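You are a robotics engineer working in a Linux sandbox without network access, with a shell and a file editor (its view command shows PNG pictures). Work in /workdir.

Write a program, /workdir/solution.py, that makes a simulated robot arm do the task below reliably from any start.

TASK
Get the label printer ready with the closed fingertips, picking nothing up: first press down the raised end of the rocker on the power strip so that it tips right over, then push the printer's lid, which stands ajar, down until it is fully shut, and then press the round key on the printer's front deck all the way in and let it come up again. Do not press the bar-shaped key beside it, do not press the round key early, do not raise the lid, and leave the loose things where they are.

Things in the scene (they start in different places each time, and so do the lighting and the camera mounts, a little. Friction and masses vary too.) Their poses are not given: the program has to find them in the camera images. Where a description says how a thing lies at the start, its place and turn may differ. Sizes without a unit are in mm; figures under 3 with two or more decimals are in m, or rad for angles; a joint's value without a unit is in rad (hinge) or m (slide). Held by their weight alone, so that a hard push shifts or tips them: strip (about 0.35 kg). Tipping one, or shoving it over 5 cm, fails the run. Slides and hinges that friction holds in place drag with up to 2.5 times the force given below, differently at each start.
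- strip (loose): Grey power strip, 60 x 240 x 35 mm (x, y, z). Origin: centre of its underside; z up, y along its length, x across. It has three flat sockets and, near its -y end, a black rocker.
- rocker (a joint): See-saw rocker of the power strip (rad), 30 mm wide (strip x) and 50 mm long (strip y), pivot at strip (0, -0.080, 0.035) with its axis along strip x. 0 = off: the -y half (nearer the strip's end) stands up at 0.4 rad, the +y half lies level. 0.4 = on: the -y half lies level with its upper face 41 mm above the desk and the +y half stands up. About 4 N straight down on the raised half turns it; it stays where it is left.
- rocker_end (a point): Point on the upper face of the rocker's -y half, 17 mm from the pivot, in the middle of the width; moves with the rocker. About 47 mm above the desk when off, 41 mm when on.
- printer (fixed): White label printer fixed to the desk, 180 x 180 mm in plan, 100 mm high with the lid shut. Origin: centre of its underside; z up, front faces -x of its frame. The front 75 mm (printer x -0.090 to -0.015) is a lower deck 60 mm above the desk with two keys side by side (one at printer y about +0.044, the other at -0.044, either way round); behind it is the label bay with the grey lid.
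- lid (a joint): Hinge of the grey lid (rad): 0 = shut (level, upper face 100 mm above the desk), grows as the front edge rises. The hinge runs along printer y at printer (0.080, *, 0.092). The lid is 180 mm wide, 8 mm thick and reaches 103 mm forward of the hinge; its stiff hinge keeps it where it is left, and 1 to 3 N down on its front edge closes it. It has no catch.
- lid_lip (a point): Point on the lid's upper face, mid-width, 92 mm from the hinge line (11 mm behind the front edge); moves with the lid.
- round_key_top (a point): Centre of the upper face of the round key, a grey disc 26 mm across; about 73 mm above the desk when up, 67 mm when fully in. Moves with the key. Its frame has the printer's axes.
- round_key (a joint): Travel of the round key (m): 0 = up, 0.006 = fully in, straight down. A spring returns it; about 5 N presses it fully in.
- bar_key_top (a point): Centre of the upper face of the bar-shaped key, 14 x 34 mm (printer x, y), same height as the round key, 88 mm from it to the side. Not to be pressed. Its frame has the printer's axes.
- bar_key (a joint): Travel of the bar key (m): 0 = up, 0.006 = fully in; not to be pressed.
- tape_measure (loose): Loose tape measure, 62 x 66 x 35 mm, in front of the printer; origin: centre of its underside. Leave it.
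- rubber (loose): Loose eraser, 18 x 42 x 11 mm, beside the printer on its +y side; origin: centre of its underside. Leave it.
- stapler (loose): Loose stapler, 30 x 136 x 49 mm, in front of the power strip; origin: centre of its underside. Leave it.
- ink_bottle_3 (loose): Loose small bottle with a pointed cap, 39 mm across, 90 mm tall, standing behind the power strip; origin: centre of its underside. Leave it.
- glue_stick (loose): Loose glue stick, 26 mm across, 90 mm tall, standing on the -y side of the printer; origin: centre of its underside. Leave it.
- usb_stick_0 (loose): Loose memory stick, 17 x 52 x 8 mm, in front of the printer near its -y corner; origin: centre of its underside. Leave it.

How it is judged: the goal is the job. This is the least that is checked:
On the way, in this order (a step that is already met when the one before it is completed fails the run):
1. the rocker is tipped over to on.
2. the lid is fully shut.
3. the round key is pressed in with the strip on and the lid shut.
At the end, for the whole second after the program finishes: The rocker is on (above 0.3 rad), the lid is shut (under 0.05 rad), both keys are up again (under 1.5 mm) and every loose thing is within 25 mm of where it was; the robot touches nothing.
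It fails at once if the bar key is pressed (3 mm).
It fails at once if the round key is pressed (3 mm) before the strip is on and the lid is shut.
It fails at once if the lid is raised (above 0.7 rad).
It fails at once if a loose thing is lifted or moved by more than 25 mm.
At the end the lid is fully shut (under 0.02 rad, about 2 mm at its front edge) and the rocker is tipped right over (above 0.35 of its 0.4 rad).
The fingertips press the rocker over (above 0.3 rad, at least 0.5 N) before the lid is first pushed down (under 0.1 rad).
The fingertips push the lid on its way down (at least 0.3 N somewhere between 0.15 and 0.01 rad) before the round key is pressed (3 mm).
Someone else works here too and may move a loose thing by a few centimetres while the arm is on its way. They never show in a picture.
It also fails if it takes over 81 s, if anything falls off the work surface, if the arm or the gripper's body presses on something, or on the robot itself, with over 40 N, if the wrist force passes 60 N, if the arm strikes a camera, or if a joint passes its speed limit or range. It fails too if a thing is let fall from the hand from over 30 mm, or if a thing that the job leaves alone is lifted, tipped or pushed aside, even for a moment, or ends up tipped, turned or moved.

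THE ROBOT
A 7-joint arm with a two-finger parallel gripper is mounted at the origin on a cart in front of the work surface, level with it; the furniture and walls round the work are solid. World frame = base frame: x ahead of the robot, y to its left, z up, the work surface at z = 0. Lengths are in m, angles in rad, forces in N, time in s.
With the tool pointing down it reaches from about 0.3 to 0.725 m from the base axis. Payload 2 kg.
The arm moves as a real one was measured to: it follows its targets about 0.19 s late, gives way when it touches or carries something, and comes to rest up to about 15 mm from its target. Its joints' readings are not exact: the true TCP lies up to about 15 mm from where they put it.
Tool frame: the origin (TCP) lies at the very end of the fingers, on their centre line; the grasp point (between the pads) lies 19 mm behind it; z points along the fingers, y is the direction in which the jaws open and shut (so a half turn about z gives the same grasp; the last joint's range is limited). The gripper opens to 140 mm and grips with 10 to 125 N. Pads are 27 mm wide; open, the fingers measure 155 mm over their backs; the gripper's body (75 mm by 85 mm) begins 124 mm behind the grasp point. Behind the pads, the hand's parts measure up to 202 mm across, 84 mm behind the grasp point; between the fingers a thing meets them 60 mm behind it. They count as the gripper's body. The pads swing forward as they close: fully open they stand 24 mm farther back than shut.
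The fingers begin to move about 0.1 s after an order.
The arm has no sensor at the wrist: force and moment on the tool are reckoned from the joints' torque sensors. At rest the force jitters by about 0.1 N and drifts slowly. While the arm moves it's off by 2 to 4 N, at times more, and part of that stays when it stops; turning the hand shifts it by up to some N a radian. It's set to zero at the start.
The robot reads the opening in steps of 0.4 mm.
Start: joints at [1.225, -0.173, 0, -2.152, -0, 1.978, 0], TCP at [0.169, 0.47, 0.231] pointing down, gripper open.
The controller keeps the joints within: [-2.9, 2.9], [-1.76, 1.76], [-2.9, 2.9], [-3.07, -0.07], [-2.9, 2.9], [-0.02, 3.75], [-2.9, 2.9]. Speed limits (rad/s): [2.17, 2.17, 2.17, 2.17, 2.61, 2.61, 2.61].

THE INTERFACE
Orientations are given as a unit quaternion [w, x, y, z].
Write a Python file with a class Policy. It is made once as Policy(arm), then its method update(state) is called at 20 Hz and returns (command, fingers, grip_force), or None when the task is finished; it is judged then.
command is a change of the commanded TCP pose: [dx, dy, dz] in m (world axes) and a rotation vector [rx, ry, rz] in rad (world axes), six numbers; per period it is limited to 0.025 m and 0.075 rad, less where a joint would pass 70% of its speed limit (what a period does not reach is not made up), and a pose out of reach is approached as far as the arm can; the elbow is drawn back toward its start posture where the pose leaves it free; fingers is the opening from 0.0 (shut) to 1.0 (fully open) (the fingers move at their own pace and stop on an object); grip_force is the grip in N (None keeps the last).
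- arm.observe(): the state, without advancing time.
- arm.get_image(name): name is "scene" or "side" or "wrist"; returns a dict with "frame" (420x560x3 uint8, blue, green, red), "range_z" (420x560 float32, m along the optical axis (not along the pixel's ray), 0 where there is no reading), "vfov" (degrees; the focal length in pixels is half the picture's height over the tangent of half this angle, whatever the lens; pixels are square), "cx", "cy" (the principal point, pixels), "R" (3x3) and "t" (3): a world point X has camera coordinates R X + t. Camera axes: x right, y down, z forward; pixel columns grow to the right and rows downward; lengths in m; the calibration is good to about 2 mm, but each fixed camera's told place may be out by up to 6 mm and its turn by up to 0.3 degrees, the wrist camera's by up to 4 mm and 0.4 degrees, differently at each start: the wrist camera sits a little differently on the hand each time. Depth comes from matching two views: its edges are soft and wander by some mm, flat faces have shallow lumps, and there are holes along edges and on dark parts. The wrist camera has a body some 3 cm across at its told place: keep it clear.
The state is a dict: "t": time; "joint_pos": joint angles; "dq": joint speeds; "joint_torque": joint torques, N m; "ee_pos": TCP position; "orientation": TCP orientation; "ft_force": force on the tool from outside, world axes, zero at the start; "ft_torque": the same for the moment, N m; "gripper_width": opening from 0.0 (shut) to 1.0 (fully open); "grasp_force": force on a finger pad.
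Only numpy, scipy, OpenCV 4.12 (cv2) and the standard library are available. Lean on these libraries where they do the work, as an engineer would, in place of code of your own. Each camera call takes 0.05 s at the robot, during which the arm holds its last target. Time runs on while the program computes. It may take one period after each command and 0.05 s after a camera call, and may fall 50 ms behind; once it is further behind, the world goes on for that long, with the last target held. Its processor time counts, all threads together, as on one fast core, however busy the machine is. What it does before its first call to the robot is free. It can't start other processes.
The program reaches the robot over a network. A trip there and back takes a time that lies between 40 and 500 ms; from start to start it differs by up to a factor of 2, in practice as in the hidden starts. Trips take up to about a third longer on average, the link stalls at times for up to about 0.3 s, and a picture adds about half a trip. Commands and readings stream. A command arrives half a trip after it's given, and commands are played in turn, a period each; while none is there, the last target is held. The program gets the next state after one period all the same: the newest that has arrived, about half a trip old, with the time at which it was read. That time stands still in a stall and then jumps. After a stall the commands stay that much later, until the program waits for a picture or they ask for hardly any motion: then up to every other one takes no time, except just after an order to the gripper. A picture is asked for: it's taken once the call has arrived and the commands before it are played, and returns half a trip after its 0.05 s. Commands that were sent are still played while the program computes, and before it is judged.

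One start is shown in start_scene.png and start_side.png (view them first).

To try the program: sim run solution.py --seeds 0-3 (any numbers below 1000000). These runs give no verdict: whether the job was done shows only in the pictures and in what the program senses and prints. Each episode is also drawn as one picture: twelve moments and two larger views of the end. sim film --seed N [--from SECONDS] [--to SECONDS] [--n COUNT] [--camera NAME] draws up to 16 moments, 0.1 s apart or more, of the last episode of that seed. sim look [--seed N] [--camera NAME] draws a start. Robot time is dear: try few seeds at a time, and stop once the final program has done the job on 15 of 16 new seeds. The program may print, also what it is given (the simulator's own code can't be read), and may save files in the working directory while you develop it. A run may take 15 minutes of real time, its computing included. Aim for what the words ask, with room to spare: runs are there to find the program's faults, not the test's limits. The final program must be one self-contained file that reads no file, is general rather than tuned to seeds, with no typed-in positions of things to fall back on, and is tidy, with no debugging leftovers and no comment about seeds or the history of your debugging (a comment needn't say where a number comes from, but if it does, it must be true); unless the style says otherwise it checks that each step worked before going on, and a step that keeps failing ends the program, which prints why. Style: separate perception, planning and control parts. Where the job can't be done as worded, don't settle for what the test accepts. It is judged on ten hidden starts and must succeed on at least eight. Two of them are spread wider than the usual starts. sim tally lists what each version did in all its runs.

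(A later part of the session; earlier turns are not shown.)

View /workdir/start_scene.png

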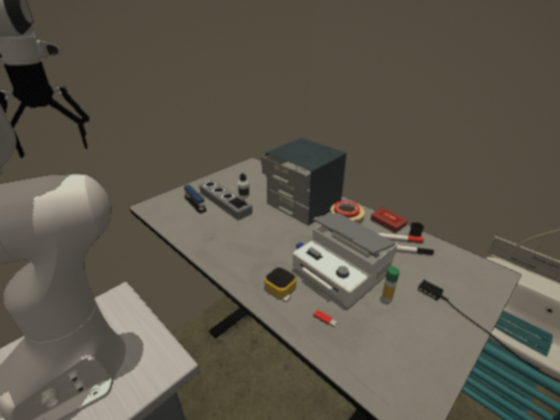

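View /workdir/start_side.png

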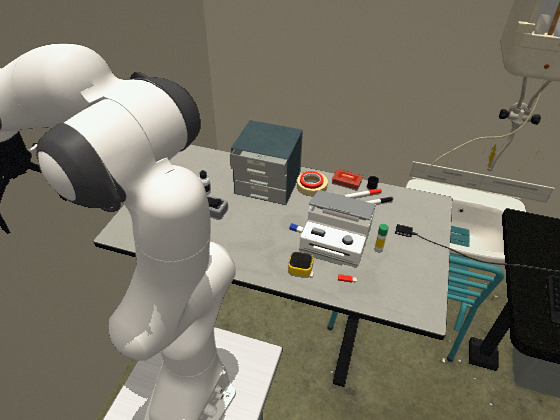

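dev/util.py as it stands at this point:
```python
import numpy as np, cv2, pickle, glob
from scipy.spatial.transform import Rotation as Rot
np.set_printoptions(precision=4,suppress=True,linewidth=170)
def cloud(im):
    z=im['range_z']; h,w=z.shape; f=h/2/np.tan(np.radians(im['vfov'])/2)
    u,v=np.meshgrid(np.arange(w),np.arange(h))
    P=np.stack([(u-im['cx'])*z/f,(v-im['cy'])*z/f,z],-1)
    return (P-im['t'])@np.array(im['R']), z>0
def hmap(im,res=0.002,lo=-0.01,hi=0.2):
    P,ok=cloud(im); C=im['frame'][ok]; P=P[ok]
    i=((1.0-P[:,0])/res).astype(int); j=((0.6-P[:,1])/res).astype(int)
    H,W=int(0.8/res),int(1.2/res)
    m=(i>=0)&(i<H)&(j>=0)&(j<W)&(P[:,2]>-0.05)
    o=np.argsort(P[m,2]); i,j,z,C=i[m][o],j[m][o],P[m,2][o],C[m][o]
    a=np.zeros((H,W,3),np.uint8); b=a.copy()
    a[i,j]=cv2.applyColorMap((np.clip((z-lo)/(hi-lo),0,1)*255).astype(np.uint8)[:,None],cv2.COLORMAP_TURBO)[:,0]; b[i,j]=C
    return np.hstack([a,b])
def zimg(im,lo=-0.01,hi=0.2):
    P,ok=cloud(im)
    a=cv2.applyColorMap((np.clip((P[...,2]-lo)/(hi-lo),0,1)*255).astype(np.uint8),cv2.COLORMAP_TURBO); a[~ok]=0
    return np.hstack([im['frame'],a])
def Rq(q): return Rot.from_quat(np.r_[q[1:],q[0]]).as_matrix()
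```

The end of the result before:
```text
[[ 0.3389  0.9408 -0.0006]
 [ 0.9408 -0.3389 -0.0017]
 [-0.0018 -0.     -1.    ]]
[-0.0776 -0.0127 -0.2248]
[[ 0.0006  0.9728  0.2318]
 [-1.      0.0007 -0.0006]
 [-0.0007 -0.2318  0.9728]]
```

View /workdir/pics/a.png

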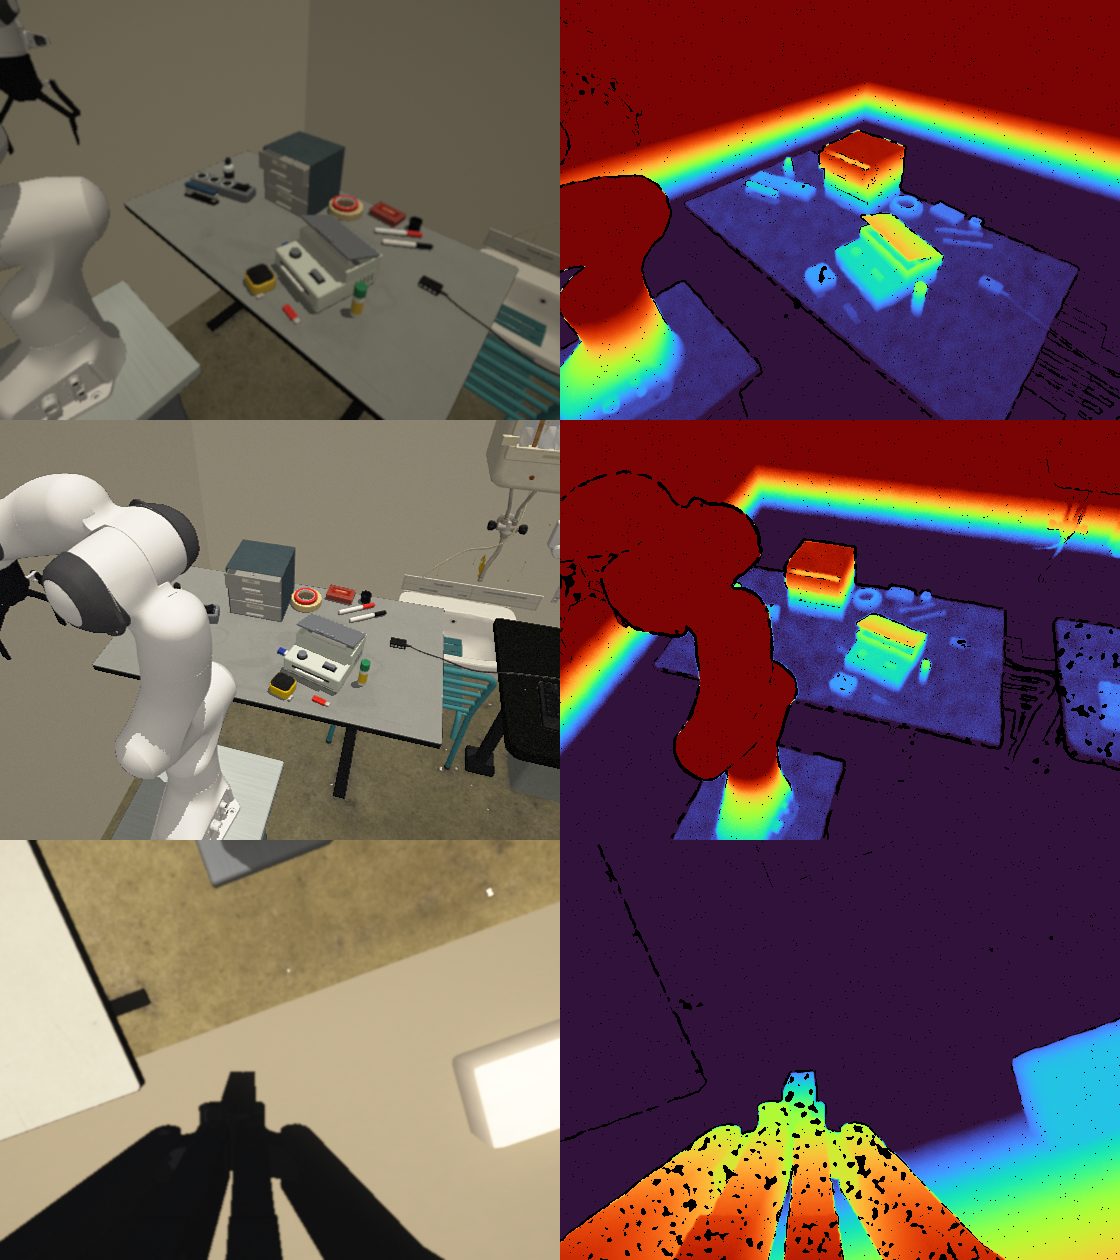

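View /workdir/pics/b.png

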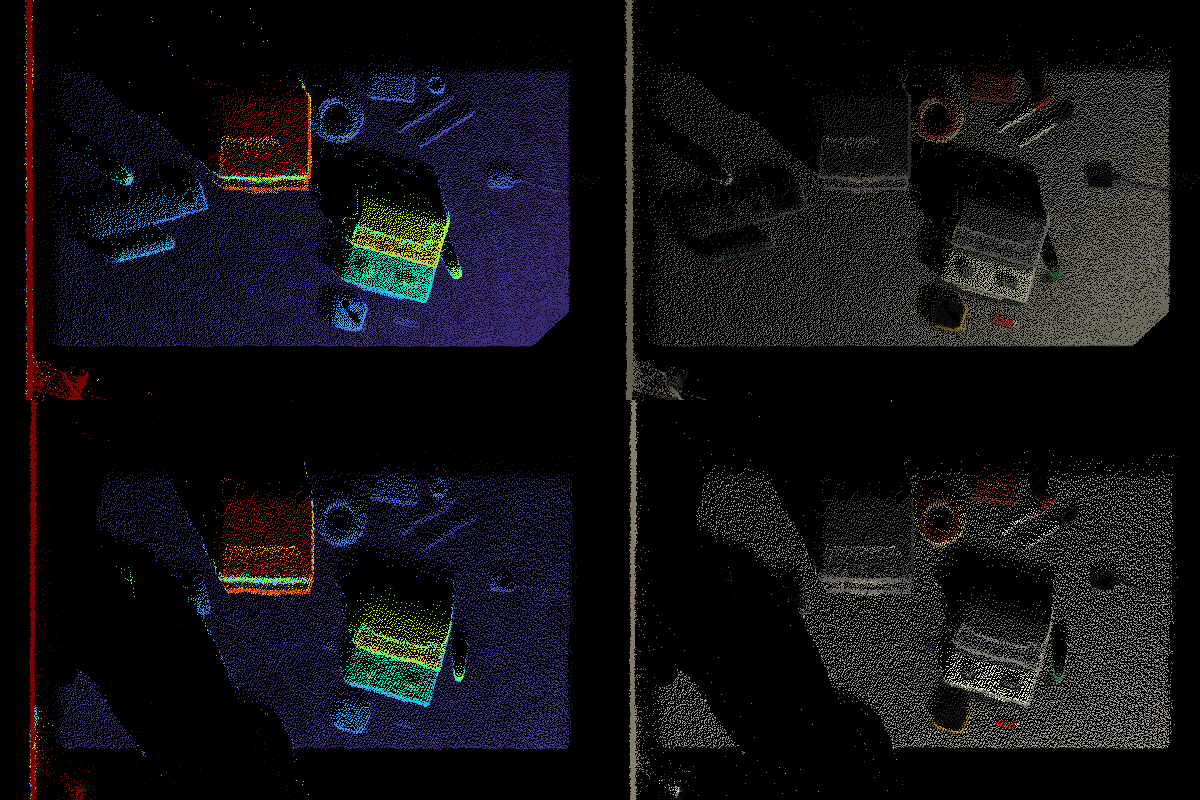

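```bash
cd /workdir; cat > dev/cap1.py <<'E'
import numpy as np, pickle, time
class Policy:
    def __init__(s, arm): s.arm=arm
    def update(s, st):
        d={'scene':s.arm.get_image('scene')}
        n='data/cap1_%d.pkl'%int(time.time()*1000); print(n, s.arm.observe()['t'])
        pickle.dump(d,open(n,'wb'))
        return None
E
sim run dev/cap1.py --seeds 2-13 | grep -v peaks | grep -v drawn | grep -v printed
cat > dev/v1.py <<'E'
from util import *
ims=[]
for f in sorted(glob.glob('data/cap1*')):
    d=pickle.load(open(f,'rb')); h=hmap(d['scene'],0.003); h=cv2.dilate(h,np.ones((2,2),np.uint8)); ims.append(h[:,:h.shape[1]//2])
cv2.imwrite('pics/a.png',np.vstack([np.hstack(ims[i:i+3]) for i in range(0,12,3)]))
E
python3 dev/v1.py
```

View /workdir/pics/a.png

```text
seed 2: ran (1.68 s)
    data/cap1_1799221510725.pkl 0.2833
seed 3: ran (1.64 s)
    data/cap1_1799221510818.pkl 0.25
seed 4: ran (1.62 s)
    data/cap1_1799221511728.pkl 0.2417
seed 5: ran (1.82 s)
    data/cap1_1799221511927.pkl 0.4333
seed 6: ran (1.71 s)
    data/cap1_1799221514048.pkl 0.2917
seed 7: ran (1.66 s)
    data/cap1_1799221514619.pkl 0.2583
seed 8: ran (1.76 s)
    data/cap1_1799221515242.pkl 0.3417
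seed 9: ran (1.58 s)
    data/cap1_1799221515182.pkl 0.1917
seed 10: ran (1.62 s)
    data/cap1_1799221516939.pkl 0.2333
seed 11: ran (1.72 s)
    data/cap1_1799221517896.pkl 0.3083
seed 12: ran (1.71 s)
    data/cap1_1799221518318.pkl 0.275
seed 13: ran (1.62 s)
    data/cap1_1799221518233.pkl 0.2083
12 run
```

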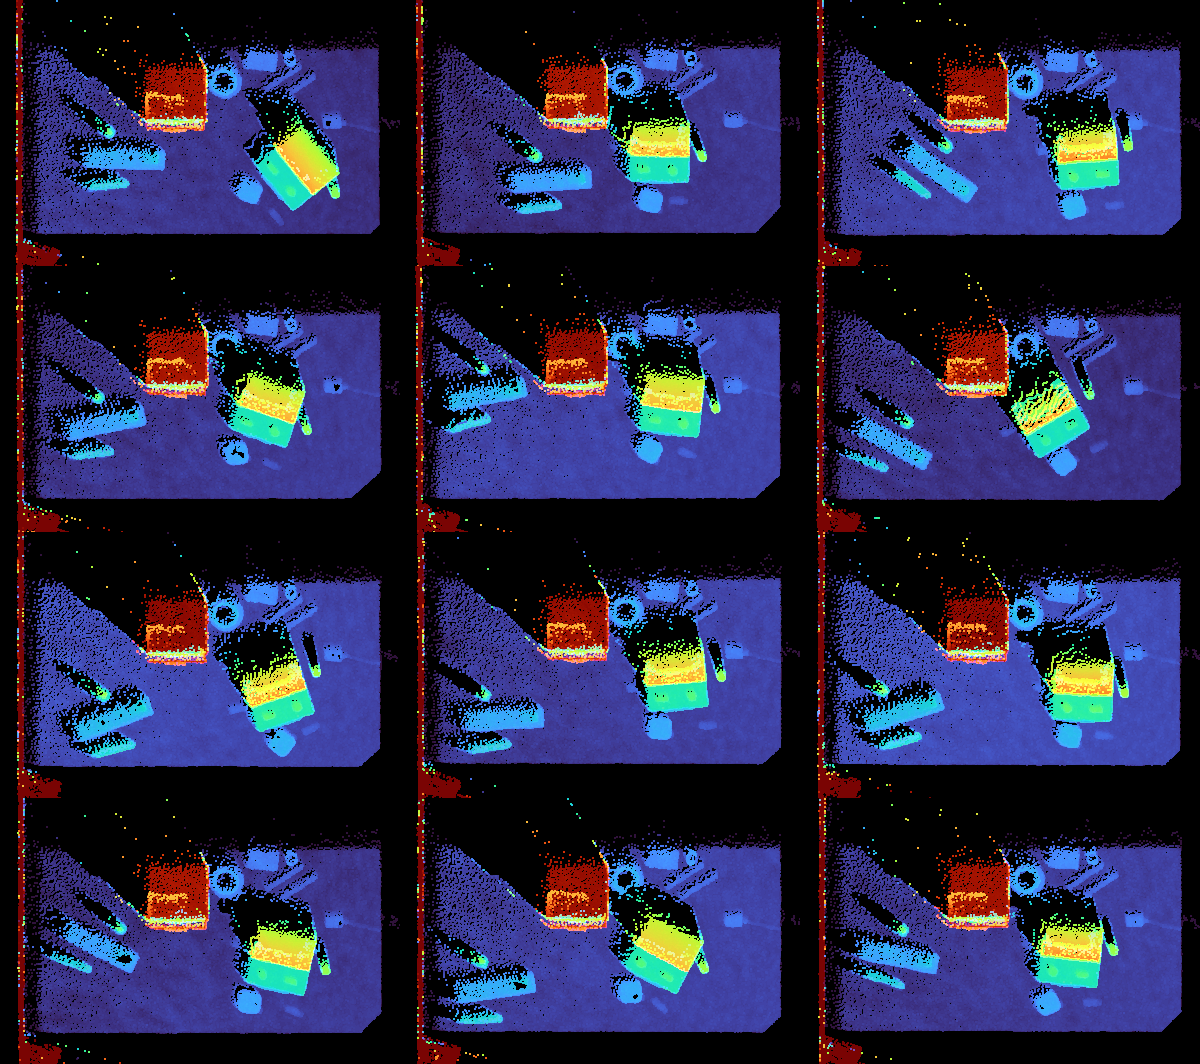

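```bash
cd /workdir; cat > dev/coarse.py <<'E'
import numpy as np, cv2
from scipy.spatial.transform import Rotation as Rot
def cloud(im):
    z=im['range_z']; h,w=z.shape; f=h/2/np.tan(np.radians(im['vfov'])/2)
    u,v=np.meshgrid(np.arange(w),np.arange(h))
    P=np.stack([(u-im['cx'])*z/f,(v-im['cy'])*z/f,z],-1)
    return (P-im['t'])@np.array(im['R']), z>0
def level(P):
    Q=P[(abs(P[:,2])<0.025)&(P[:,0]>0.32)][::7]; A=np.c_[Q[:,:2],np.ones(len(Q))]
    c=np.array([0,0,np.median(Q[:,2])])
    for tol in (0.008,0.004,0.003):
        m=abs(A@c-Q[:,2])<tol; c=np.linalg.lstsq(A[m],Q[m,2],rcond=None)[0]
    return c
RES=0.005; O=np.array([0.2,-0.6]); SH=(140,240)
def hm(P):
    ij=((P[:,:2]-O)/RES).astype(int); m=(ij>=0).all(1)&(ij<SH).all(1)&(P[:,2]>-0.02)
    H=np.full(SH,-1,np.float32); np.maximum.at(H,tuple(ij[m].T),P[m,2])
    return np.where(H<-.5,cv2.dilate(H,np.ones((3,3),np.uint8)),H)
def match(H,parts,yaws):
    r=np.arange(-30,31)*RES; X,Y=np.meshgrid(r,r,indexing='ij'); best=(-1e9,)
    known=H>-.5
    ev=[np.where(known,np.where((H>lo)&(H<hi),good,bad),0).astype(np.float32) for _,lo,hi,good,bad in parts]
    for a in yaws:
        x=np.cos(a)*X+np.sin(a)*Y; y=-np.sin(a)*X+np.cos(a)*Y
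        S=sum(cv2.filter2D(e,-1,p[0](x,y).astype(np.float32),borderType=cv2.BORDER_CONSTANT) for e,p in zip(ev,parts))
        i=np.unravel_index(S.argmax(),S.shape)
        if S[i]>best[0]: best=(S[i],O+(np.array(i)+.5)*RES,a)
    return best
box=lambda x,y,x0,x1,hy:(x>x0)&(x<x1)&(abs(y)<hy)
STRIP=[(lambda x,y:box(x,y,-.03,.03,.12),.025,.05,1,-1),(lambda x,y:box(x,y,-.045,.045,.135)&~box(x,y,-.03,.03,.12),.025,.05,-1,0)]
PR=[(lambda x,y:box(x,y,-.09,-.02,.09),.05,.078,1,-1),(lambda x,y:box(x,y,-.01,.08,.09),.085,.175,1,-1),(lambda x,y:box(x,y,-.105,.105,.105)&~box(x,y,-.09,.09,.09),.05,.175,-1,0)]
def coarse(im):
    P,ok=cloud(im); P=P[ok]; c=level(P); P[:,2]-=P[:,:2]@c[:2]+c[2]
    H=hm(P)
    return match(H,STRIP,np.radians(np.arange(-90,90,4))),match(H,PR,np.radians(np.arange(-90,91,4))),c
E
cat > dev/v2.py <<'E'
from util import *
from coarse import coarse
import time
for f in sorted(glob.glob('data/cap1*')):
    d=pickle.load(open(f,'rb')); t=time.process_time(); s,p,c=coarse(d['scene']); print(s[0],s[1],np.degrees(s[2]).round(),p[0],p[1],np.degrees(p[2]).round(),c,round(time.process_time()-t,2))
E
python3 dev/v2.py
(cat dev/coarse.py; cat <<'E'
import pickle,time
def Rq(q): return Rot.from_quat(np.r_[q[1:],q[0]])
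def down(yaw): return Rot.from_euler('z',yaw)*Rot.from_euler('x',np.pi)
class Policy:
    def __init__(s,arm):
        s.arm=arm; s.g=s.main(); s.log=[]; s.ims={}; s.p=None
    def update(s,st):
        s.st=st
        if s.p is None: s.p=st['ee_pos'].copy(); s.R=Rq(st['orientation'])
        try: p,R=next(s.g)
        except StopIteration:
            n='data/ex_%d.pkl'%int(time.time()*1000); print(n); pickle.dump((s.log,s.ims),open(n,'wb')); return None
        c=np.r_[p-s.p,(R*s.R.inv()).as_rotvec()]; s.p,s.R=p,R
        s.log.append((st,p,R.as_rotvec())); return c,0.,60.
    def move(s,p,R,T,w=1.0):
        p0,R0=s.p,s.R; p=np.array(p,float); rv=(R*R0.inv()).as_rotvec(); n=int(T*20)
        for k in range(1,n+1):
            u=k/n; u=u**3*(10-15*u+6*u*u); yield p0+u*(p-p0),Rot.from_rotvec(u*rv)*R0
        for k in range(int(w*20)): yield s.p,s.R
    def snap(s,n):
        s.ims[n]=(s.arm.get_image('wrist'),s.arm.observe(),s.p)
    def main(s):
        im=s.arm.get_image('scene'); s.ims['scene']=(im,s.st,s.p)
        S,P,_=coarse(im); print(S,P)
        def at(M,x,y,z): a=M[2]; return np.r_[M[1]+[np.cos(a)*x-np.sin(a)*y,np.sin(a)*x+np.cos(a)*y],z]
        yield from s.move(at(S,0.03,-.095,.24),down(S[2]),2.5); s.snap('s1')
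        yield from s.move(at(S,0.02,-.095,.11),down(S[2]),1.5); s.snap('s2')
        yield from s.move(at(S,0.0,-.095,.24),down(S[2]),1.5,0)
        yield from s.move(at(P,0.06,0,.24),down(P[2]),2.5); s.snap('p1')
        yield from s.move(at(P,-0.065,0,.2),down(P[2]),1.5); s.snap('p2')
        yield from s.move(at(P,-0.07,0,.085),down(P[2]),2); s.snap('p3')
        f0=s.st['ft_force'][2]
        for k in range(150):
            if s.st['ft_force'][2]-f0>14: break
            yield s.p-[0,0,.0007],s.R
        yield from s.move(s.p,s.R,1,0.5); s.snap('p4')
        yield from s.move(at(P,-0.07,0,.1),down(P[2]),2)
E
) > dev/ex1.py; sim run dev/ex1.py --seeds 3
```

```text
420.0 [0.5325 0.2375] -2.0 896.0 [ 0.4975 -0.2925] -50.0 [ 0.0011  0.0053 -0.0009] 0.49
447.0 [0.4625 0.1525] 2.0 932.0 [ 0.5475 -0.1775] -2.0 [ 0.0024 -0.0022 -0.0026] 0.34
470.0 [0.4875 0.1875] -34.0 914.0 [ 0.5325 -0.2625] 2.0 [-0.0018 -0.0003  0.004 ] 0.34
439.0 [0.5325 0.2925] 10.0 923.0 [ 0.5725 -0.1975] -18.0 [-0.0005 -0.0015  0.0003] 0.34
405.0 [0.6225 0.3475] 10.0 920.0 [ 0.5875 -0.2125] -6.0 [0.0015 0.0007 0.0029] 0.34
461.0 [0.4775 0.3375] -30.0 714.0 [ 0.5475 -0.1475] 30.0 [-0.0011  0.0019 -0.001 ] 0.33
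420.0 [0.4425 0.2675] 22.0 889.0 [ 0.5125 -0.2275] 22.0 [0.0023 0.0045 0.0041] 0.33
434.0 [0.4425 0.2925] 2.0 886.0 [ 0.5625 -0.2275] 6.0 [ 0.0045 -0.0019 -0.0003] 0.33
407.0 [0.4625 0.2975] 18.0 914.0 [ 0.5275 -0.2475] -2.0 [0.0021 0.0026 0.0056] 0.33
454.0 [0.5575 0.3025] -26.0 955.0 [ 0.5175 -0.2425] -14.0 [-0.0022 -0.0004  0.0009] 0.34
444.0 [0.4325 0.3225] 6.0 911.0 [ 0.5325 -0.1875] -26.0 [ 0.002  -0.0004  0.0017] 0.34
442.0 [0.5275 0.3075] -10.0 903.0 [ 0.5325 -0.2075] -6.0 [ 0.0033 -0.0023 -0.0007] 0.34
seed 3: ran (28.76 s, 0.37 s of it while the program computed)
  peaks (forces smoothed over 0.04 s; joint_speed as a share of its limit): {'wrist_N': 18.82, 'joint_speed': 0.29}
  printed:
    (np.float32(447.0), array([0.4625, 0.1525]), np.float64(0.03490658503988659)) (np.float32(932.0), array([ 0.5475, -0.1775]), np.float64(-0.03490658503988659))
    data/ex_1799221575149.pkl
seed 3 drawn, picture: /workdir/pics/film_14_3.png
1 run
```

```bash
cd /workdir; cat > dev/v3.py <<'E'
from util import *
log,ims=pickle.load(open(sorted(glob.glob('data/ex_*'))[-1],'rb'))
k=['s1','s2','p1','p2','p3','p4']
z=[zimg(ims[n][0],-.005,0.07 if n[0]=='s' else .16) for n in k]
cv2.imwrite('pics/a.png',np.vstack(z[:3])); cv2.imwrite('pics/b.png',np.vstack(z[3:]))
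for n in k:
    im,st,p=ims[n]; R=Rq(st['orientation']); print(n,R.T@(-im['R'].T@im['t']-st['ee_pos']),st['ee_pos']-p)
for i,(st,p,rv) in enumerate(log):
    if i%4==0 or 350<i<460 and i%2==0: print(i,round(st['t'],2),p,(st['ee_pos']-p)*1000,np.degrees((Rot.from_matrix(Rq(st['orientation']))*Rot.from_rotvec(rv).inv()).as_rotvec()).round(1),st['ft_force'].round(1))
E
python3 dev/v3.py
```

View /workdir/pics/a.png

View /workdir/pics/b.png

```text
s1 [-0.0776 -0.0125 -0.2248] [-0.0028 -0.0043 -0.0031]
s2 [-0.0776 -0.0127 -0.2247] [-0.0017 -0.0042  0.0001]
p1 [-0.0776 -0.0127 -0.2248] [-0.0005 -0.0008 -0.0035]
p2 [-0.0776 -0.0127 -0.2248] [ 0.0028  0.0031 -0.0029]
p3 [-0.0776 -0.0127 -0.2248] [-0.0012  0.0024  0.0005]
p4 [-0.0776 -0.0127 -0.2248] [-0.0013  0.0022  0.0224]
0 0.0 [0.1695 0.4703 0.2303] [-0.0253  0.032  -0.0008] [-0.  0.  0.] [0. 0. 0.]
4 0.82 [0.1722 0.4668 0.2303] [-2.7916  3.5232 -0.0854] [-0.   0.   0.6] [-0.1 -0.1  0.1]
8 1.01 [0.1837 0.4523 0.2307] [-14.2607  17.9925  -0.4307] [-0.  0.  3.] [ 0.1  0.1 -0.5]
12 1.22 [0.2068 0.4232 0.2314] [-36.3077  46.5385  -1.2944] [-0.   0.   7.7] [-1.1 -0.3 -0.4]
16 1.41 [0.2412 0.3798 0.2324] [-61.6547  83.3187  -4.5787] [-0.2  0.3 13.4] [-0.4  0.6 -1.5]
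20 1.61 [0.2845 0.3252 0.2337] [-83.5893 117.0661  -7.0954] [-0.2  0.7 18.4] [-2.3  0.1 -1.2]
24 1.81 [0.3326 0.2645 0.2351] [-99.1755 142.6197  -6.7478] [ 0.1  0.7 22.4] [-0.3 -1.  -2.1]
28 2.01 [0.3807 0.2037 0.2366] [-104.9646  152.7839   -6.106 ] [ 0.1  0.5 24.3] [-0.9  0.5 -2.2]
32 2.2 [0.424  0.1491 0.2379] [-101.8082  147.7703   -5.3882] [ 0.3  0.4 24. ] [-1.2  0.9 -1.8]
36 2.42 [0.4585 0.1057 0.2389] [-85.9937 120.8549  -5.2417] [ 0.6  0.2 20.3] [ 0.2 -1.  -0.7]
40 2.61 [0.4815 0.0766 0.2396] [-75.075   91.4737  -5.7878] [ 1.   0.2 16.2] [ 0.2 -0.9 -1.3]
44 2.82 [0.493  0.0621 0.2399] [-52.4062  55.2387  -2.7786] [ 1.1 -0.2 10.5] [ 0.5 -2.3 -1.5]
48 3.01 [0.4958 0.0586 0.24  ] [-29.4536  23.5493  -2.1708] [ 0.3 -0.3  5.8] [ 0.2 -2.2 -1.7]
52 3.21 [0.4958 0.0586 0.24  ] [-12.1673   2.2168  -2.9713] [-0.4 -0.3  2.5] [ 0.6 -1.9 -0.6]
56 3.41 [0.4958 0.0586 0.24  ] [-4.3573 -5.2607 -3.8203] [-0.5 -0.2  1.1] [-1.  -2.1 -1.6]
60 3.62 [0.4958 0.0586 0.24  ] [-2.6816 -4.7448 -3.7045] [-0.6 -0.2  0.9] [-1.  -1.7 -1.7]
64 3.78 [0.4958 0.0586 0.24  ] [-2.6657 -4.1027 -3.3787] [-0.7 -0.2  0.8] [-1.3 -1.9 -1.6]
68 4.01 [0.4958 0.0586 0.24  ] [-2.6791 -4.2408 -3.1024] [-0.7 -0.3  0.5] [-1.  -1.5 -1.7]
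72 4.58 [0.4957 0.0586 0.2389] [-2.7501 -4.3564 -2.0406] [-0.8 -0.2  0.1] [-1.6 -1.5 -1.2]
76 4.78 [0.4949 0.0586 0.2287] [-1.9749 -4.4171  8.0608] [-0.8 -0.2  0.1] [-1.7 -1.4 -1.3]
80 4.98 [0.4932 0.0585 0.206 ] [-0.324  -4.2089 30.5283] [-0.8 -0.2  0. ] [-2.1 -1.3 -1.3]
84 5.17 [0.4908 0.0584 0.175 ] [ 1.5621 -4.3593 58.0337] [-0.9  0.1 -0.1] [-0.2 -1.3 -1.3]
88 5.39 [0.4884 0.0583 0.144 ] [ 4.3784 -4.0675 70.569 ] [-1.   0.3 -0.3] [ 0.3 -1.9  0.2]
92 5.59 [0.4867 0.0583 0.1213] [ 4.0063 -4.0743 63.029 ] [-1.1  0.5 -0.4] [ 0.9 -1.2 -1. ]
96 5.79 [0.4859 0.0583 0.1111] [ 2.0537 -4.0667 42.6291] [-1.1  0.6 -0.5] [ 1.3 -1.7 -0.9]
100 5.98 [0.4858 0.0583 0.11  ] [-0.4777 -4.1049 19.1796] [-1.2  0.7 -0.6] [ 0.3 -1.1 -0.6]
104 6.18 [0.4858 0.0583 0.11  ] [-2.1787 -4.2631  3.5503] [-1.2  0.7 -0.6] [ 0.5 -0.8 -0.5]
108 6.38 [0.4858 0.0583 0.11  ] [-2.1935 -4.3051 -0.2098] [-1.2  0.7 -0.7] [ 0.5 -1.3  0.1]
112 6.58 [0.4858 0.0583 0.11  ] [-1.7412 -4.2453 -0.0583] [-1.1  0.6 -0.7] [ 0.2 -1.1  0.5]
116 6.77 [0.4858 0.0583 0.11  ] [-1.6993 -4.2168 -0.0093] [-1.1  0.6 -0.7] [ 0.3 -1.1  0.7]
120 6.99 [0.4858 0.0583 0.11  ] [-1.6812 -4.185  -0.0095] [-1.1  0.6 -0.7] [ 0.2 -1.2  0.6]
124 7.55 [0.4851 0.0582 0.1146] [-0.9442 -4.2157 -4.509 ] [-1.1  0.6 -0.7] [ 0.1 -1.3  0.4]
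128 7.76 [0.4825 0.0581 0.1312] [  1.5953  -4.0692 -21.0918] [-1.1  0.6 -0.7] [ 0.1 -1.3  0.5]
132 7.94 [0.4783 0.058  0.1589] [  5.8698  -3.892  -48.7983] [-1.1  0.6 -0.7] [ 0.1 -1.4  0.3]
136 8.15 [0.4733 0.0578 0.1911] [ 12.6009  -3.1566 -74.9382] [-1.   0.1 -0.6] [-0.1 -1.7 -2.9]
140 8.34 [0.4691 0.0577 0.2188] [ 15.5021  -2.4792 -81.8217] [-0.9 -0.1 -0.6] [-0.1 -2.5 -2.1]
144 8.57 [0.4665 0.0576 0.2354] [ 13.8041  -2.0276 -62.3833] [-0.8 -0.3 -0.6] [ 1.  -0.7 -2.7]
148 8.77 [0.4658 0.0576 0.24  ] [  9.7461  -2.0329 -35.4727] [-0.7 -0.5 -0.6] [ 0.  -1.2 -1.8]
152 8.96 [0.4661 0.0571 0.24  ] [  5.9288  -1.7839 -14.5489] [-0.7 -0.7 -0.5] [ 0.4 -1.3 -1.6]
156 9.12 [0.4689 0.0523 0.24  ] [ 1.5893  2.7341 -6.6019] [-0.7 -0.7 -0.5] [ 0.1 -1.4 -1.4]
160 9.36 [0.4764 0.0399 0.24  ] [-6.4753 14.6791 -5.7544] [-0.8 -0.6 -0.3] [-0.6 -1.2 -1.9]
164 9.56 [0.4889 0.0189 0.24  ] [-18.6554  32.9961  -5.6612] [-0.8 -0.6 -0.1] [-0.1 -1.1 -1.1]
168 9.77 [ 0.506  -0.0097  0.24  ] [-32.4871  52.4014  -3.9526] [-0.8 -0.8  0.2] [-0.4 -0.6 -0.8]
172 9.95 [ 0.5261 -0.0433  0.24  ] [-44.647   70.3371  -2.6881] [-0.7 -0.9  0.4] [-0.2 -0.3  0.1]
176 10.16 [ 0.5472 -0.0787  0.24  ] [-51.0335  78.4167  -2.4343] [-0.6 -1.   0.5] [ 0.1 -1.4 -0.5]
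180 10.36 [ 0.5673 -0.1124  0.24  ] [-52.4014  78.8256  -2.3755] [-0.7 -1.1  0.5] [-0.8 -1.7 -1.9]
184 10.57 [ 0.5844 -0.1409  0.24  ] [-49.1579  70.6633  -2.4994] [-1.  -1.1  0.4] [-0.8 -0.6 -1.7]
188 10.77 [ 0.5969 -0.1619  0.24  ] [-42.2427  57.7263  -2.386 ] [-1.1 -1.   0.2] [-0.5 -1.5 -1.4]
192 10.97 [ 0.6043 -0.1744  0.24  ] [-31.81    39.7662  -2.6745] [-1.1 -0.9 -0.2] [-0.3 -0.9 -1.7]
196 11.08 [ 0.6072 -0.1791  0.24  ] [-25.6177  29.8366  -3.0205] [-1.1 -0.8 -0.3] [ 0.4 -1.  -1.7]
200 11.36 [ 0.6075 -0.1796  0.24  ] [-10.432    5.8958  -3.8497] [-1.2 -0.6 -0.7] [-0.6 -1.1 -1.6]
204 11.57 [ 0.6075 -0.1796  0.24  ] [-4.6004 -2.4244 -4.0657] [-1.2 -0.4 -0.9] [-1.2 -0.9 -2. ]
208 11.73 [ 0.6075 -0.1796  0.24  ] [-2.3216 -3.6414 -3.8965] [-1.2 -0.4 -0.9] [-1.2 -1.3 -2.1]
212 11.94 [ 0.6075 -0.1796  0.24  ] [-1.344  -2.7255 -3.4897] [-1.1 -0.4 -0.8] [-0.9 -1.1 -2.1]
216 12.17 [ 0.6075 -0.1796  0.24  ] [-1.0344 -2.0878 -3.3465] [-0.9 -0.5 -0.8] [-0.6 -1.5 -2.3]
220 12.37 [ 0.6074 -0.1796  0.24  ] [-0.8079 -1.6611 -3.4242] [-0.8 -0.5 -0.7] [-0.8 -1.8 -2. ]
224 12.96 [ 0.603  -0.1794  0.2386] [ 3.9843 -0.9241 -2.1234] [-0.6 -0.5 -0.7] [-0.9 -1.7 -2.1]
228 13.16 [ 0.5871 -0.1789  0.2335] [19.9865 -1.2645  2.9593] [-0.5 -0.6 -0.7] [-1.1 -1.6 -2.2]
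232 13.35 [ 0.5604 -0.178   0.2249] [46.5798 -2.3265 11.4215] [-0.5 -0.6 -0.7] [-0.8 -1.5 -2.3]
236 13.56 [ 0.5296 -0.1769  0.2151] [71.4871 -4.2759 16.8993] [-0.2 -0.  -0.9] [ 1.3 -0.7 -1.4]
240 13.75 [ 0.5029 -0.1759  0.2065] [78.3653 -4.6102 16.8905] [ 0.3  0.9 -1.2] [-0.8 -2.3 -0.4]
244 13.94 [ 0.487  -0.1754  0.2014] [67.6488 -4.1817 14.1537] [ 0.7  1.1 -1.3] [ 0.5 -0.9 -0.8]
248 14.15 [ 0.4826 -0.1752  0.2   ] [40.3575 -2.7204  7.1724] [ 0.9  1.2 -1.4] [-0.4 -1.1 -1. ]
252 14.32 [ 0.4825 -0.1752  0.2   ] [19.1533 -0.5373  1.4327] [ 1.   1.1 -1.3] [ 0.1 -1.8 -1.6]
256 14.56 [ 0.4825 -0.1752  0.2   ] [ 5.0237  2.2225 -2.079 ] [ 1.   1.  -1.3] [-0.8 -1.6 -1.7]
260 14.76 [ 0.4825 -0.1752  0.2   ] [ 2.9001  3.4384 -2.5323] [ 1.   0.8 -1.2] [-1.2 -1.2 -1.8]
264 14.93 [ 0.4825 -0.1752  0.2   ] [ 2.9051  3.5724 -2.8296] [ 1.   0.8 -1.2] [-1.1 -1.5 -1.7]
268 15.16 [ 0.4825 -0.1752  0.2   ] [ 2.8636  3.375  -2.8818] [ 0.9  0.8 -1.2] [-1.1 -1.6 -1.7]
272 15.92 [ 0.4825 -0.1752  0.1996] [ 2.79    3.0694 -2.4174] [ 0.9  0.8 -1.2] [-0.6 -1.6 -1.5]
276 16.12 [ 0.4823 -0.1752  0.1953] [2.9721 3.0537 1.814 ] [ 0.9  0.8 -1.2] [-0.5 -1.7 -1.4]
280 16.32 [ 0.4819 -0.1752  0.1849] [ 3.4349  3.0273 12.1332] [ 0.9  0.8 -1.2] [-0.6 -1.6 -1.1]
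284 16.52 [ 0.4812 -0.1752  0.1684] [ 3.902   2.9363 26.3179] [ 0.8  0.7 -1.2] [-0.9 -1.8 -0.7]
288 16.72 [ 0.4803 -0.1752  0.1479] [ 3.5471  3.091  40.0449] [ 0.8  0.6 -1.2] [-0.2 -2.3 -0.5]
292 16.92 [ 0.4793 -0.1751  0.1266] [ 2.2284  3.5028 48.6071] [ 0.7  0.5 -1.2] [-1.  -0.6  0.1]
296 17.12 [ 0.4785 -0.1751  0.1077] [ 1.4088  3.4782 48.2614] [ 0.6  0.4 -1.1] [ 0.9 -1.6  0.6]
300 17.32 [ 0.4779 -0.1751  0.0941] [ 0.5884  3.2006 38.9566] [ 0.5  0.5 -1.1] [-0.1 -1.6 -0.2]
304 17.52 [ 0.4776 -0.1751  0.0868] [-0.3363  2.9461 25.9961] [ 0.5  0.6 -1.1] [ 0.1 -1.5 -1.8]
308 17.73 [ 0.4775 -0.1751  0.085 ] [-1.1649  2.7437 12.4508] [ 0.4  0.6 -1.1] [ 0.7 -1.2 -0.4]
312 17.91 [ 0.4775 -0.1751  0.085 ] [-1.5513  2.5969  3.95  ] [ 0.4  0.7 -1.1] [ 0.5 -1.1 -0.8]
316 18.1 [ 0.4775 -0.1751  0.085 ] [-1.5052  2.485   0.6415] [ 0.4  0.7 -1.1] [ 0.1 -1.6 -0.5]
320 18.32 [ 0.4775 -0.1751  0.085 ] [-1.214   2.3899  0.537 ] [ 0.4  0.6 -1.1] [ 0.8 -2.1 -0.1]
324 18.52 [ 0.4775 -0.1751  0.085 ] [-1.1676  2.3926  0.5458] [ 0.4  0.6 -1.1] [ 0.9 -2.1 -0.1]
328 18.68 [ 0.4775 -0.1751  0.085 ] [-1.1599  2.4002  0.5484] [ 0.4  0.6 -1.1] [ 0.8 -2.2 -0.1]
332 19.3 [ 0.4775 -0.1751  0.0829] [-1.1548  2.4099  2.6452] [ 0.4  0.6 -1.1] [ 0.7 -2.1 -0. ]
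336 19.5 [ 0.4775 -0.1751  0.0801] [-1.1563  2.4159  5.4425] [ 0.4  0.6 -1.1] [ 0.7 -2.3 -0. ]
340 19.72 [ 0.4775 -0.1751  0.0773] [-1.0536  2.3872  7.6041] [ 0.4  0.6 -1.1] [ 0.9 -2.   0.3]
344 19.89 [ 0.4775 -0.1751  0.0745] [-1.2541  2.4405  8.2507] [ 0.4  0.6 -1.1] [ 1.5 -1.5  0.4]
348 20.1 [ 0.4775 -0.1751  0.0717] [-1.3176  2.4186  8.1135] [ 0.4  0.6 -1.1] [ 0.4 -1.3 -0.1]
352 20.32 [ 0.4775 -0.1751  0.0689] [-1.3097  2.3848  7.8428] [ 0.3  0.6 -1.1] [-0.8 -1.5 -0.2]
354 20.41 [ 0.4775 -0.1751  0.0675] [-1.3113  2.3696  7.9546] [ 0.3  0.6 -1.1] [-0.7 -1.1 -0.4]
356 20.52 [ 0.4775 -0.1751  0.0661] [-1.3123  2.3521  7.8381] [ 0.3  0.6 -1.1] [-0.6 -1.1 -1. ]
358 20.62 [ 0.4775 -0.1751  0.0647] [-1.3064  2.333   7.8499] [ 0.3  0.6 -1.1] [ 0.1 -1.5 -0.7]
360 20.71 [ 0.4775 -0.1751  0.0633] [-1.3044  2.327   7.9674] [ 0.3  0.6 -1.1] [-0.3 -1.6 -0.4]
362 20.81 [ 0.4775 -0.1751  0.0619] [-1.303   2.3142  7.9721] [ 0.3  0.6 -1.1] [-0.3 -1.6 -0.7]
364 20.91 [ 0.4775 -0.1751  0.0605] [-1.31    2.2957  7.9701] [ 0.3  0.6 -1.1] [ 0.2 -1.6 -0.9]
366 21.01 [ 0.4775 -0.1751  0.0591] [-1.3104  2.2811  7.9736] [ 0.3  0.6 -1.1] [ 0.4 -1.2 -0.9]
368 21.1 [ 0.4775 -0.1751  0.0577] [-1.3038  2.2719  8.0935] [ 0.3  0.6 -1.1] [-0.1 -1.5 -0.6]
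370 21.21 [ 0.4775 -0.1751  0.0563] [-1.3043  2.2555  7.9757] [ 0.3  0.6 -1.1] [-0.1 -1.5 -0.4]
372 21.31 [ 0.4775 -0.1751  0.0549] [-1.2368  2.1652  8.7922] [ 0.3  0.6 -1.1] [-1.9 -1.   4.7]
374 21.4 [ 0.4775 -0.1751  0.0535] [-1.2538  2.1823 10.179 ] [ 0.3  0.6 -1.1] [-1.7 -1.5  4.6]
376 21.51 [ 0.4775 -0.1751  0.0521] [-1.2802  2.2005 11.5573] [ 0.3  0.6 -1.1] [-1.6 -1.3  4.5]
378 21.62 [ 0.4775 -0.1751  0.0507] [-1.2849  2.1958 12.9332] [ 0.3  0.6 -1.1] [-1.9 -1.5  5.3]
380 21.71 [ 0.4775 -0.1751  0.0493] [-1.2793  2.1964 14.3067] [ 0.3  0.6 -1.1] [-2.1 -1.2  6.5]
382 21.82 [ 0.4775 -0.1751  0.0479] [-1.2853  2.1929 15.6717] [ 0.3  0.6 -1.1] [-2.6 -0.9  7.9]
384 21.89 [ 0.4775 -0.1751  0.0465] [-1.2915  2.1944 17.0468] [ 0.3  0.6 -1.1] [-2.7 -1.   8.7]
386 22.0 [ 0.4775 -0.1751  0.0451] [-1.286   2.1826 18.4252] [ 0.3  0.6 -1.1] [-3.2 -0.8  9.9]
388 22.12 [ 0.4775 -0.1751  0.0437] [-1.3015  2.1815 19.7828] [ 0.3  0.6 -1.1] [-3.7 -0.7 11.3]
390 22.2 [ 0.4775 -0.1751  0.0423] [-1.2957  2.1815 21.1691] [ 0.3  0.5 -1.1] [-4.  -0.4 12.2]
392 22.3 [ 0.4775 -0.1751  0.0409] [-1.2966  2.1785 22.5454] [ 0.3  0.5 -1.1] [-4.3 -0.3 13.3]
394 22.4 [ 0.4775 -0.1751  0.0409] [-1.3064  2.1785 22.5135] [ 0.3  0.5 -1.1] [-4.8 -0.2 14.5]
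396 22.52 [ 0.4775 -0.1751  0.0409] [-1.3106  2.1747 22.488 ] [ 0.3  0.5 -1.1] [-5.1 -0.1 15.9]
398 22.62 [ 0.4775 -0.1751  0.0409] [-1.3073  2.1752 22.4675] [ 0.3  0.5 -1.1] [-5.5  0.1 17.1]
400 22.68 [ 0.4775 -0.1751  0.0409] [-1.3137  2.1687 22.4498] [ 0.3  0.5 -1.1] [-5.8  0.1 17.7]
402 22.82 [ 0.4775 -0.1751  0.0409] [-1.3117  2.1666 22.4513] [ 0.3  0.5 -1.1] [-5.8  0.2 17.8]
404 22.9 [ 0.4775 -0.1751  0.0409] [-1.3102  2.1707 22.4542] [ 0.3  0.5 -1.1] [-5.8  0.2 17.8]
406 23.01 [ 0.4775 -0.1751  0.0409] [-1.3083  2.1669 22.4548] [ 0.3  0.5 -1.1] [-5.7  0.2 17.8]
408 23.11 [ 0.4775 -0.1751  0.0409] [-1.3135  2.1688 22.45  ] [ 0.3  0.5 -1.1] [-5.7  0.2 17.8]
410 23.21 [ 0.4775 -0.1751  0.0409] [-1.3169  2.1691 22.448 ] [ 0.3  0.5 -1.1] [-5.7  0.2 17.9]
412 23.32 [ 0.4775 -0.1751  0.0409] [-1.3136  2.1739 22.4463] [ 0.3  0.5 -1.1] [-5.6  0.3 17.9]
414 23.42 [ 0.4775 -0.1751  0.0409] [-1.3115  2.1689 22.4491] [ 0.3  0.5 -1.1] [-5.7  0.2 17.8]
416 23.5 [ 0.4775 -0.1751  0.0409] [-1.3115  2.1691 22.451 ] [ 0.3  0.5 -1.1] [-5.6  0.2 17.7]
418 23.61 [ 0.4775 -0.1751  0.0409] [-1.3112  2.1678 22.4497] [ 0.3  0.5 -1.1] [-5.6  0.2 17.8]
420 23.72 [ 0.4775 -0.1751  0.0409] [-1.317   2.1677 22.4477] [ 0.3  0.5 -1.1] [-5.7  0.3 17.8]
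422 23.82 [ 0.4775 -0.1751  0.0409] [-1.3104  2.172  22.4526] [ 0.3  0.5 -1.1] [-5.7  0.4 17.9]
424 24.26 [ 0.4775 -0.1751  0.041 ] [-1.3149  2.167  22.3802] [ 0.3  0.5 -1.1] [-5.7  0.3 17.9]
426 24.38 [ 0.4775 -0.1751  0.0414] [-1.3105  2.1663 21.9469] [ 0.3  0.5 -1.1] [-5.7  0.3 17.9]
428 24.47 [ 0.4775 -0.1751  0.0425] [-1.3086  2.1724 20.8788] [ 0.3  0.5 -1.1] [-5.7  0.2 18. ]
430 24.57 [ 0.4775 -0.1751  0.0443] [-1.3089  2.1731 19.0272] [ 0.3  0.5 -1.1] [-5.8  0.4 17.8]
432 24.68 [ 0.4775 -0.1751  0.047 ] [-1.3112  2.1793 16.3285] [ 0.3  0.5 -1.1] [-5.7  0.4 17.8]
434 24.78 [ 0.4775 -0.1751  0.0505] [-1.3062  2.1663 12.8238] [ 0.3  0.5 -1.1] [-5.7  0.3 17.3]
436 24.88 [ 0.4775 -0.1751  0.0548] [-1.2977  2.1671  8.5823] [ 0.3  0.5 -1.1] [-5.5  0.4 16.5]
438 24.98 [ 0.4775 -0.1751  0.0597] [-1.2811  2.1585  3.7524] [ 0.3  0.5 -1.1] [-5.2  0.2 14.9]
440 25.07 [ 0.4775 -0.1751  0.0649] [-1.2569  2.1676 -1.4918] [ 0.3  0.5 -1.1] [-4.8  0.1 13.6]
442 25.18 [ 0.4775 -0.1751  0.0704] [-1.223   2.1596 -6.9367] [ 0.3  0.5 -1.1] [-4.5 -0.  11.2]
444 25.27 [ 0.4775 -0.1751  0.076 ] [ -1.1826   2.1555 -12.3664] [ 0.3  0.5 -1.1] [-3.9 -0.2  8.7]
446 25.38 [ 0.4775 -0.1751  0.0812] [ -1.1393   2.1496 -17.5713] [ 0.3  0.5 -1.1] [-3.3 -0.5  5.8]
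448 25.46 [ 0.4775 -0.1751  0.0861] [ -1.0887   2.1513 -22.3479] [ 0.3  0.5 -1.1] [-2.9 -0.6  3.3]
450 25.57 [ 0.4775 -0.1751  0.0904] [ -0.9457   2.1861 -26.388 ] [ 0.3  0.5 -1.1] [-0.1 -1.4 -0.7]
452 25.68 [ 0.4775 -0.1751  0.0939] [  0.2468   1.9199 -28.0576] [ 0.2  0.3 -1.1] [-0.6 -2.2 -1. ]
454 25.78 [ 0.4775 -0.1751  0.0966] [  2.3228   1.2906 -27.0565] [ 0.1 -0.1 -1.1] [-0.3 -1.4 -1.7]
456 25.88 [ 0.4775 -0.1751  0.0984] [  3.4041   0.9858 -24.4785] [ 0.1 -0.3 -1.1] [ 0.3 -1.9 -1. ]
458 25.98 [ 0.4775 -0.1751  0.0995] [  3.9678   0.8382 -20.0891] [ 0.  -0.4 -1. ] [ 0.6 -1.7 -3.1]
460 26.08 [ 0.4775 -0.1751  0.0999] [  4.1026   0.8182 -16.0387] [ 0.  -0.5 -1. ] [-0.4 -1.3 -2.7]
464 26.27 [ 0.4775 -0.1751  0.1   ] [  3.9904   0.8948 -10.3438] [ 0.  -0.5 -1.1] [-0.3 -1.  -2.3]
468 26.48 [ 0.4775 -0.1751  0.1   ] [ 3.7555  1.0013 -7.7241] [ 0.  -0.5 -1. ] [ 0.1 -0.9 -1.9]
472 26.65 [ 0.4775 -0.1751  0.1   ] [ 3.5945  1.0674 -7.5537] [ 0.  -0.5 -1. ] [ 0.2 -1.1 -2.2]
476 26.88 [ 0.4775 -0.1751  0.1   ] [ 3.5413  1.0793 -7.5694] [ 0.  -0.5 -1. ] [ 0.3 -1.  -2.2]
480 27.06 [ 0.4775 -0.1751  0.1   ] [ 3.5335  1.0801 -7.5741] [ 0.  -0.5 -1. ] [ 0.4 -1.1 -2.3]
```

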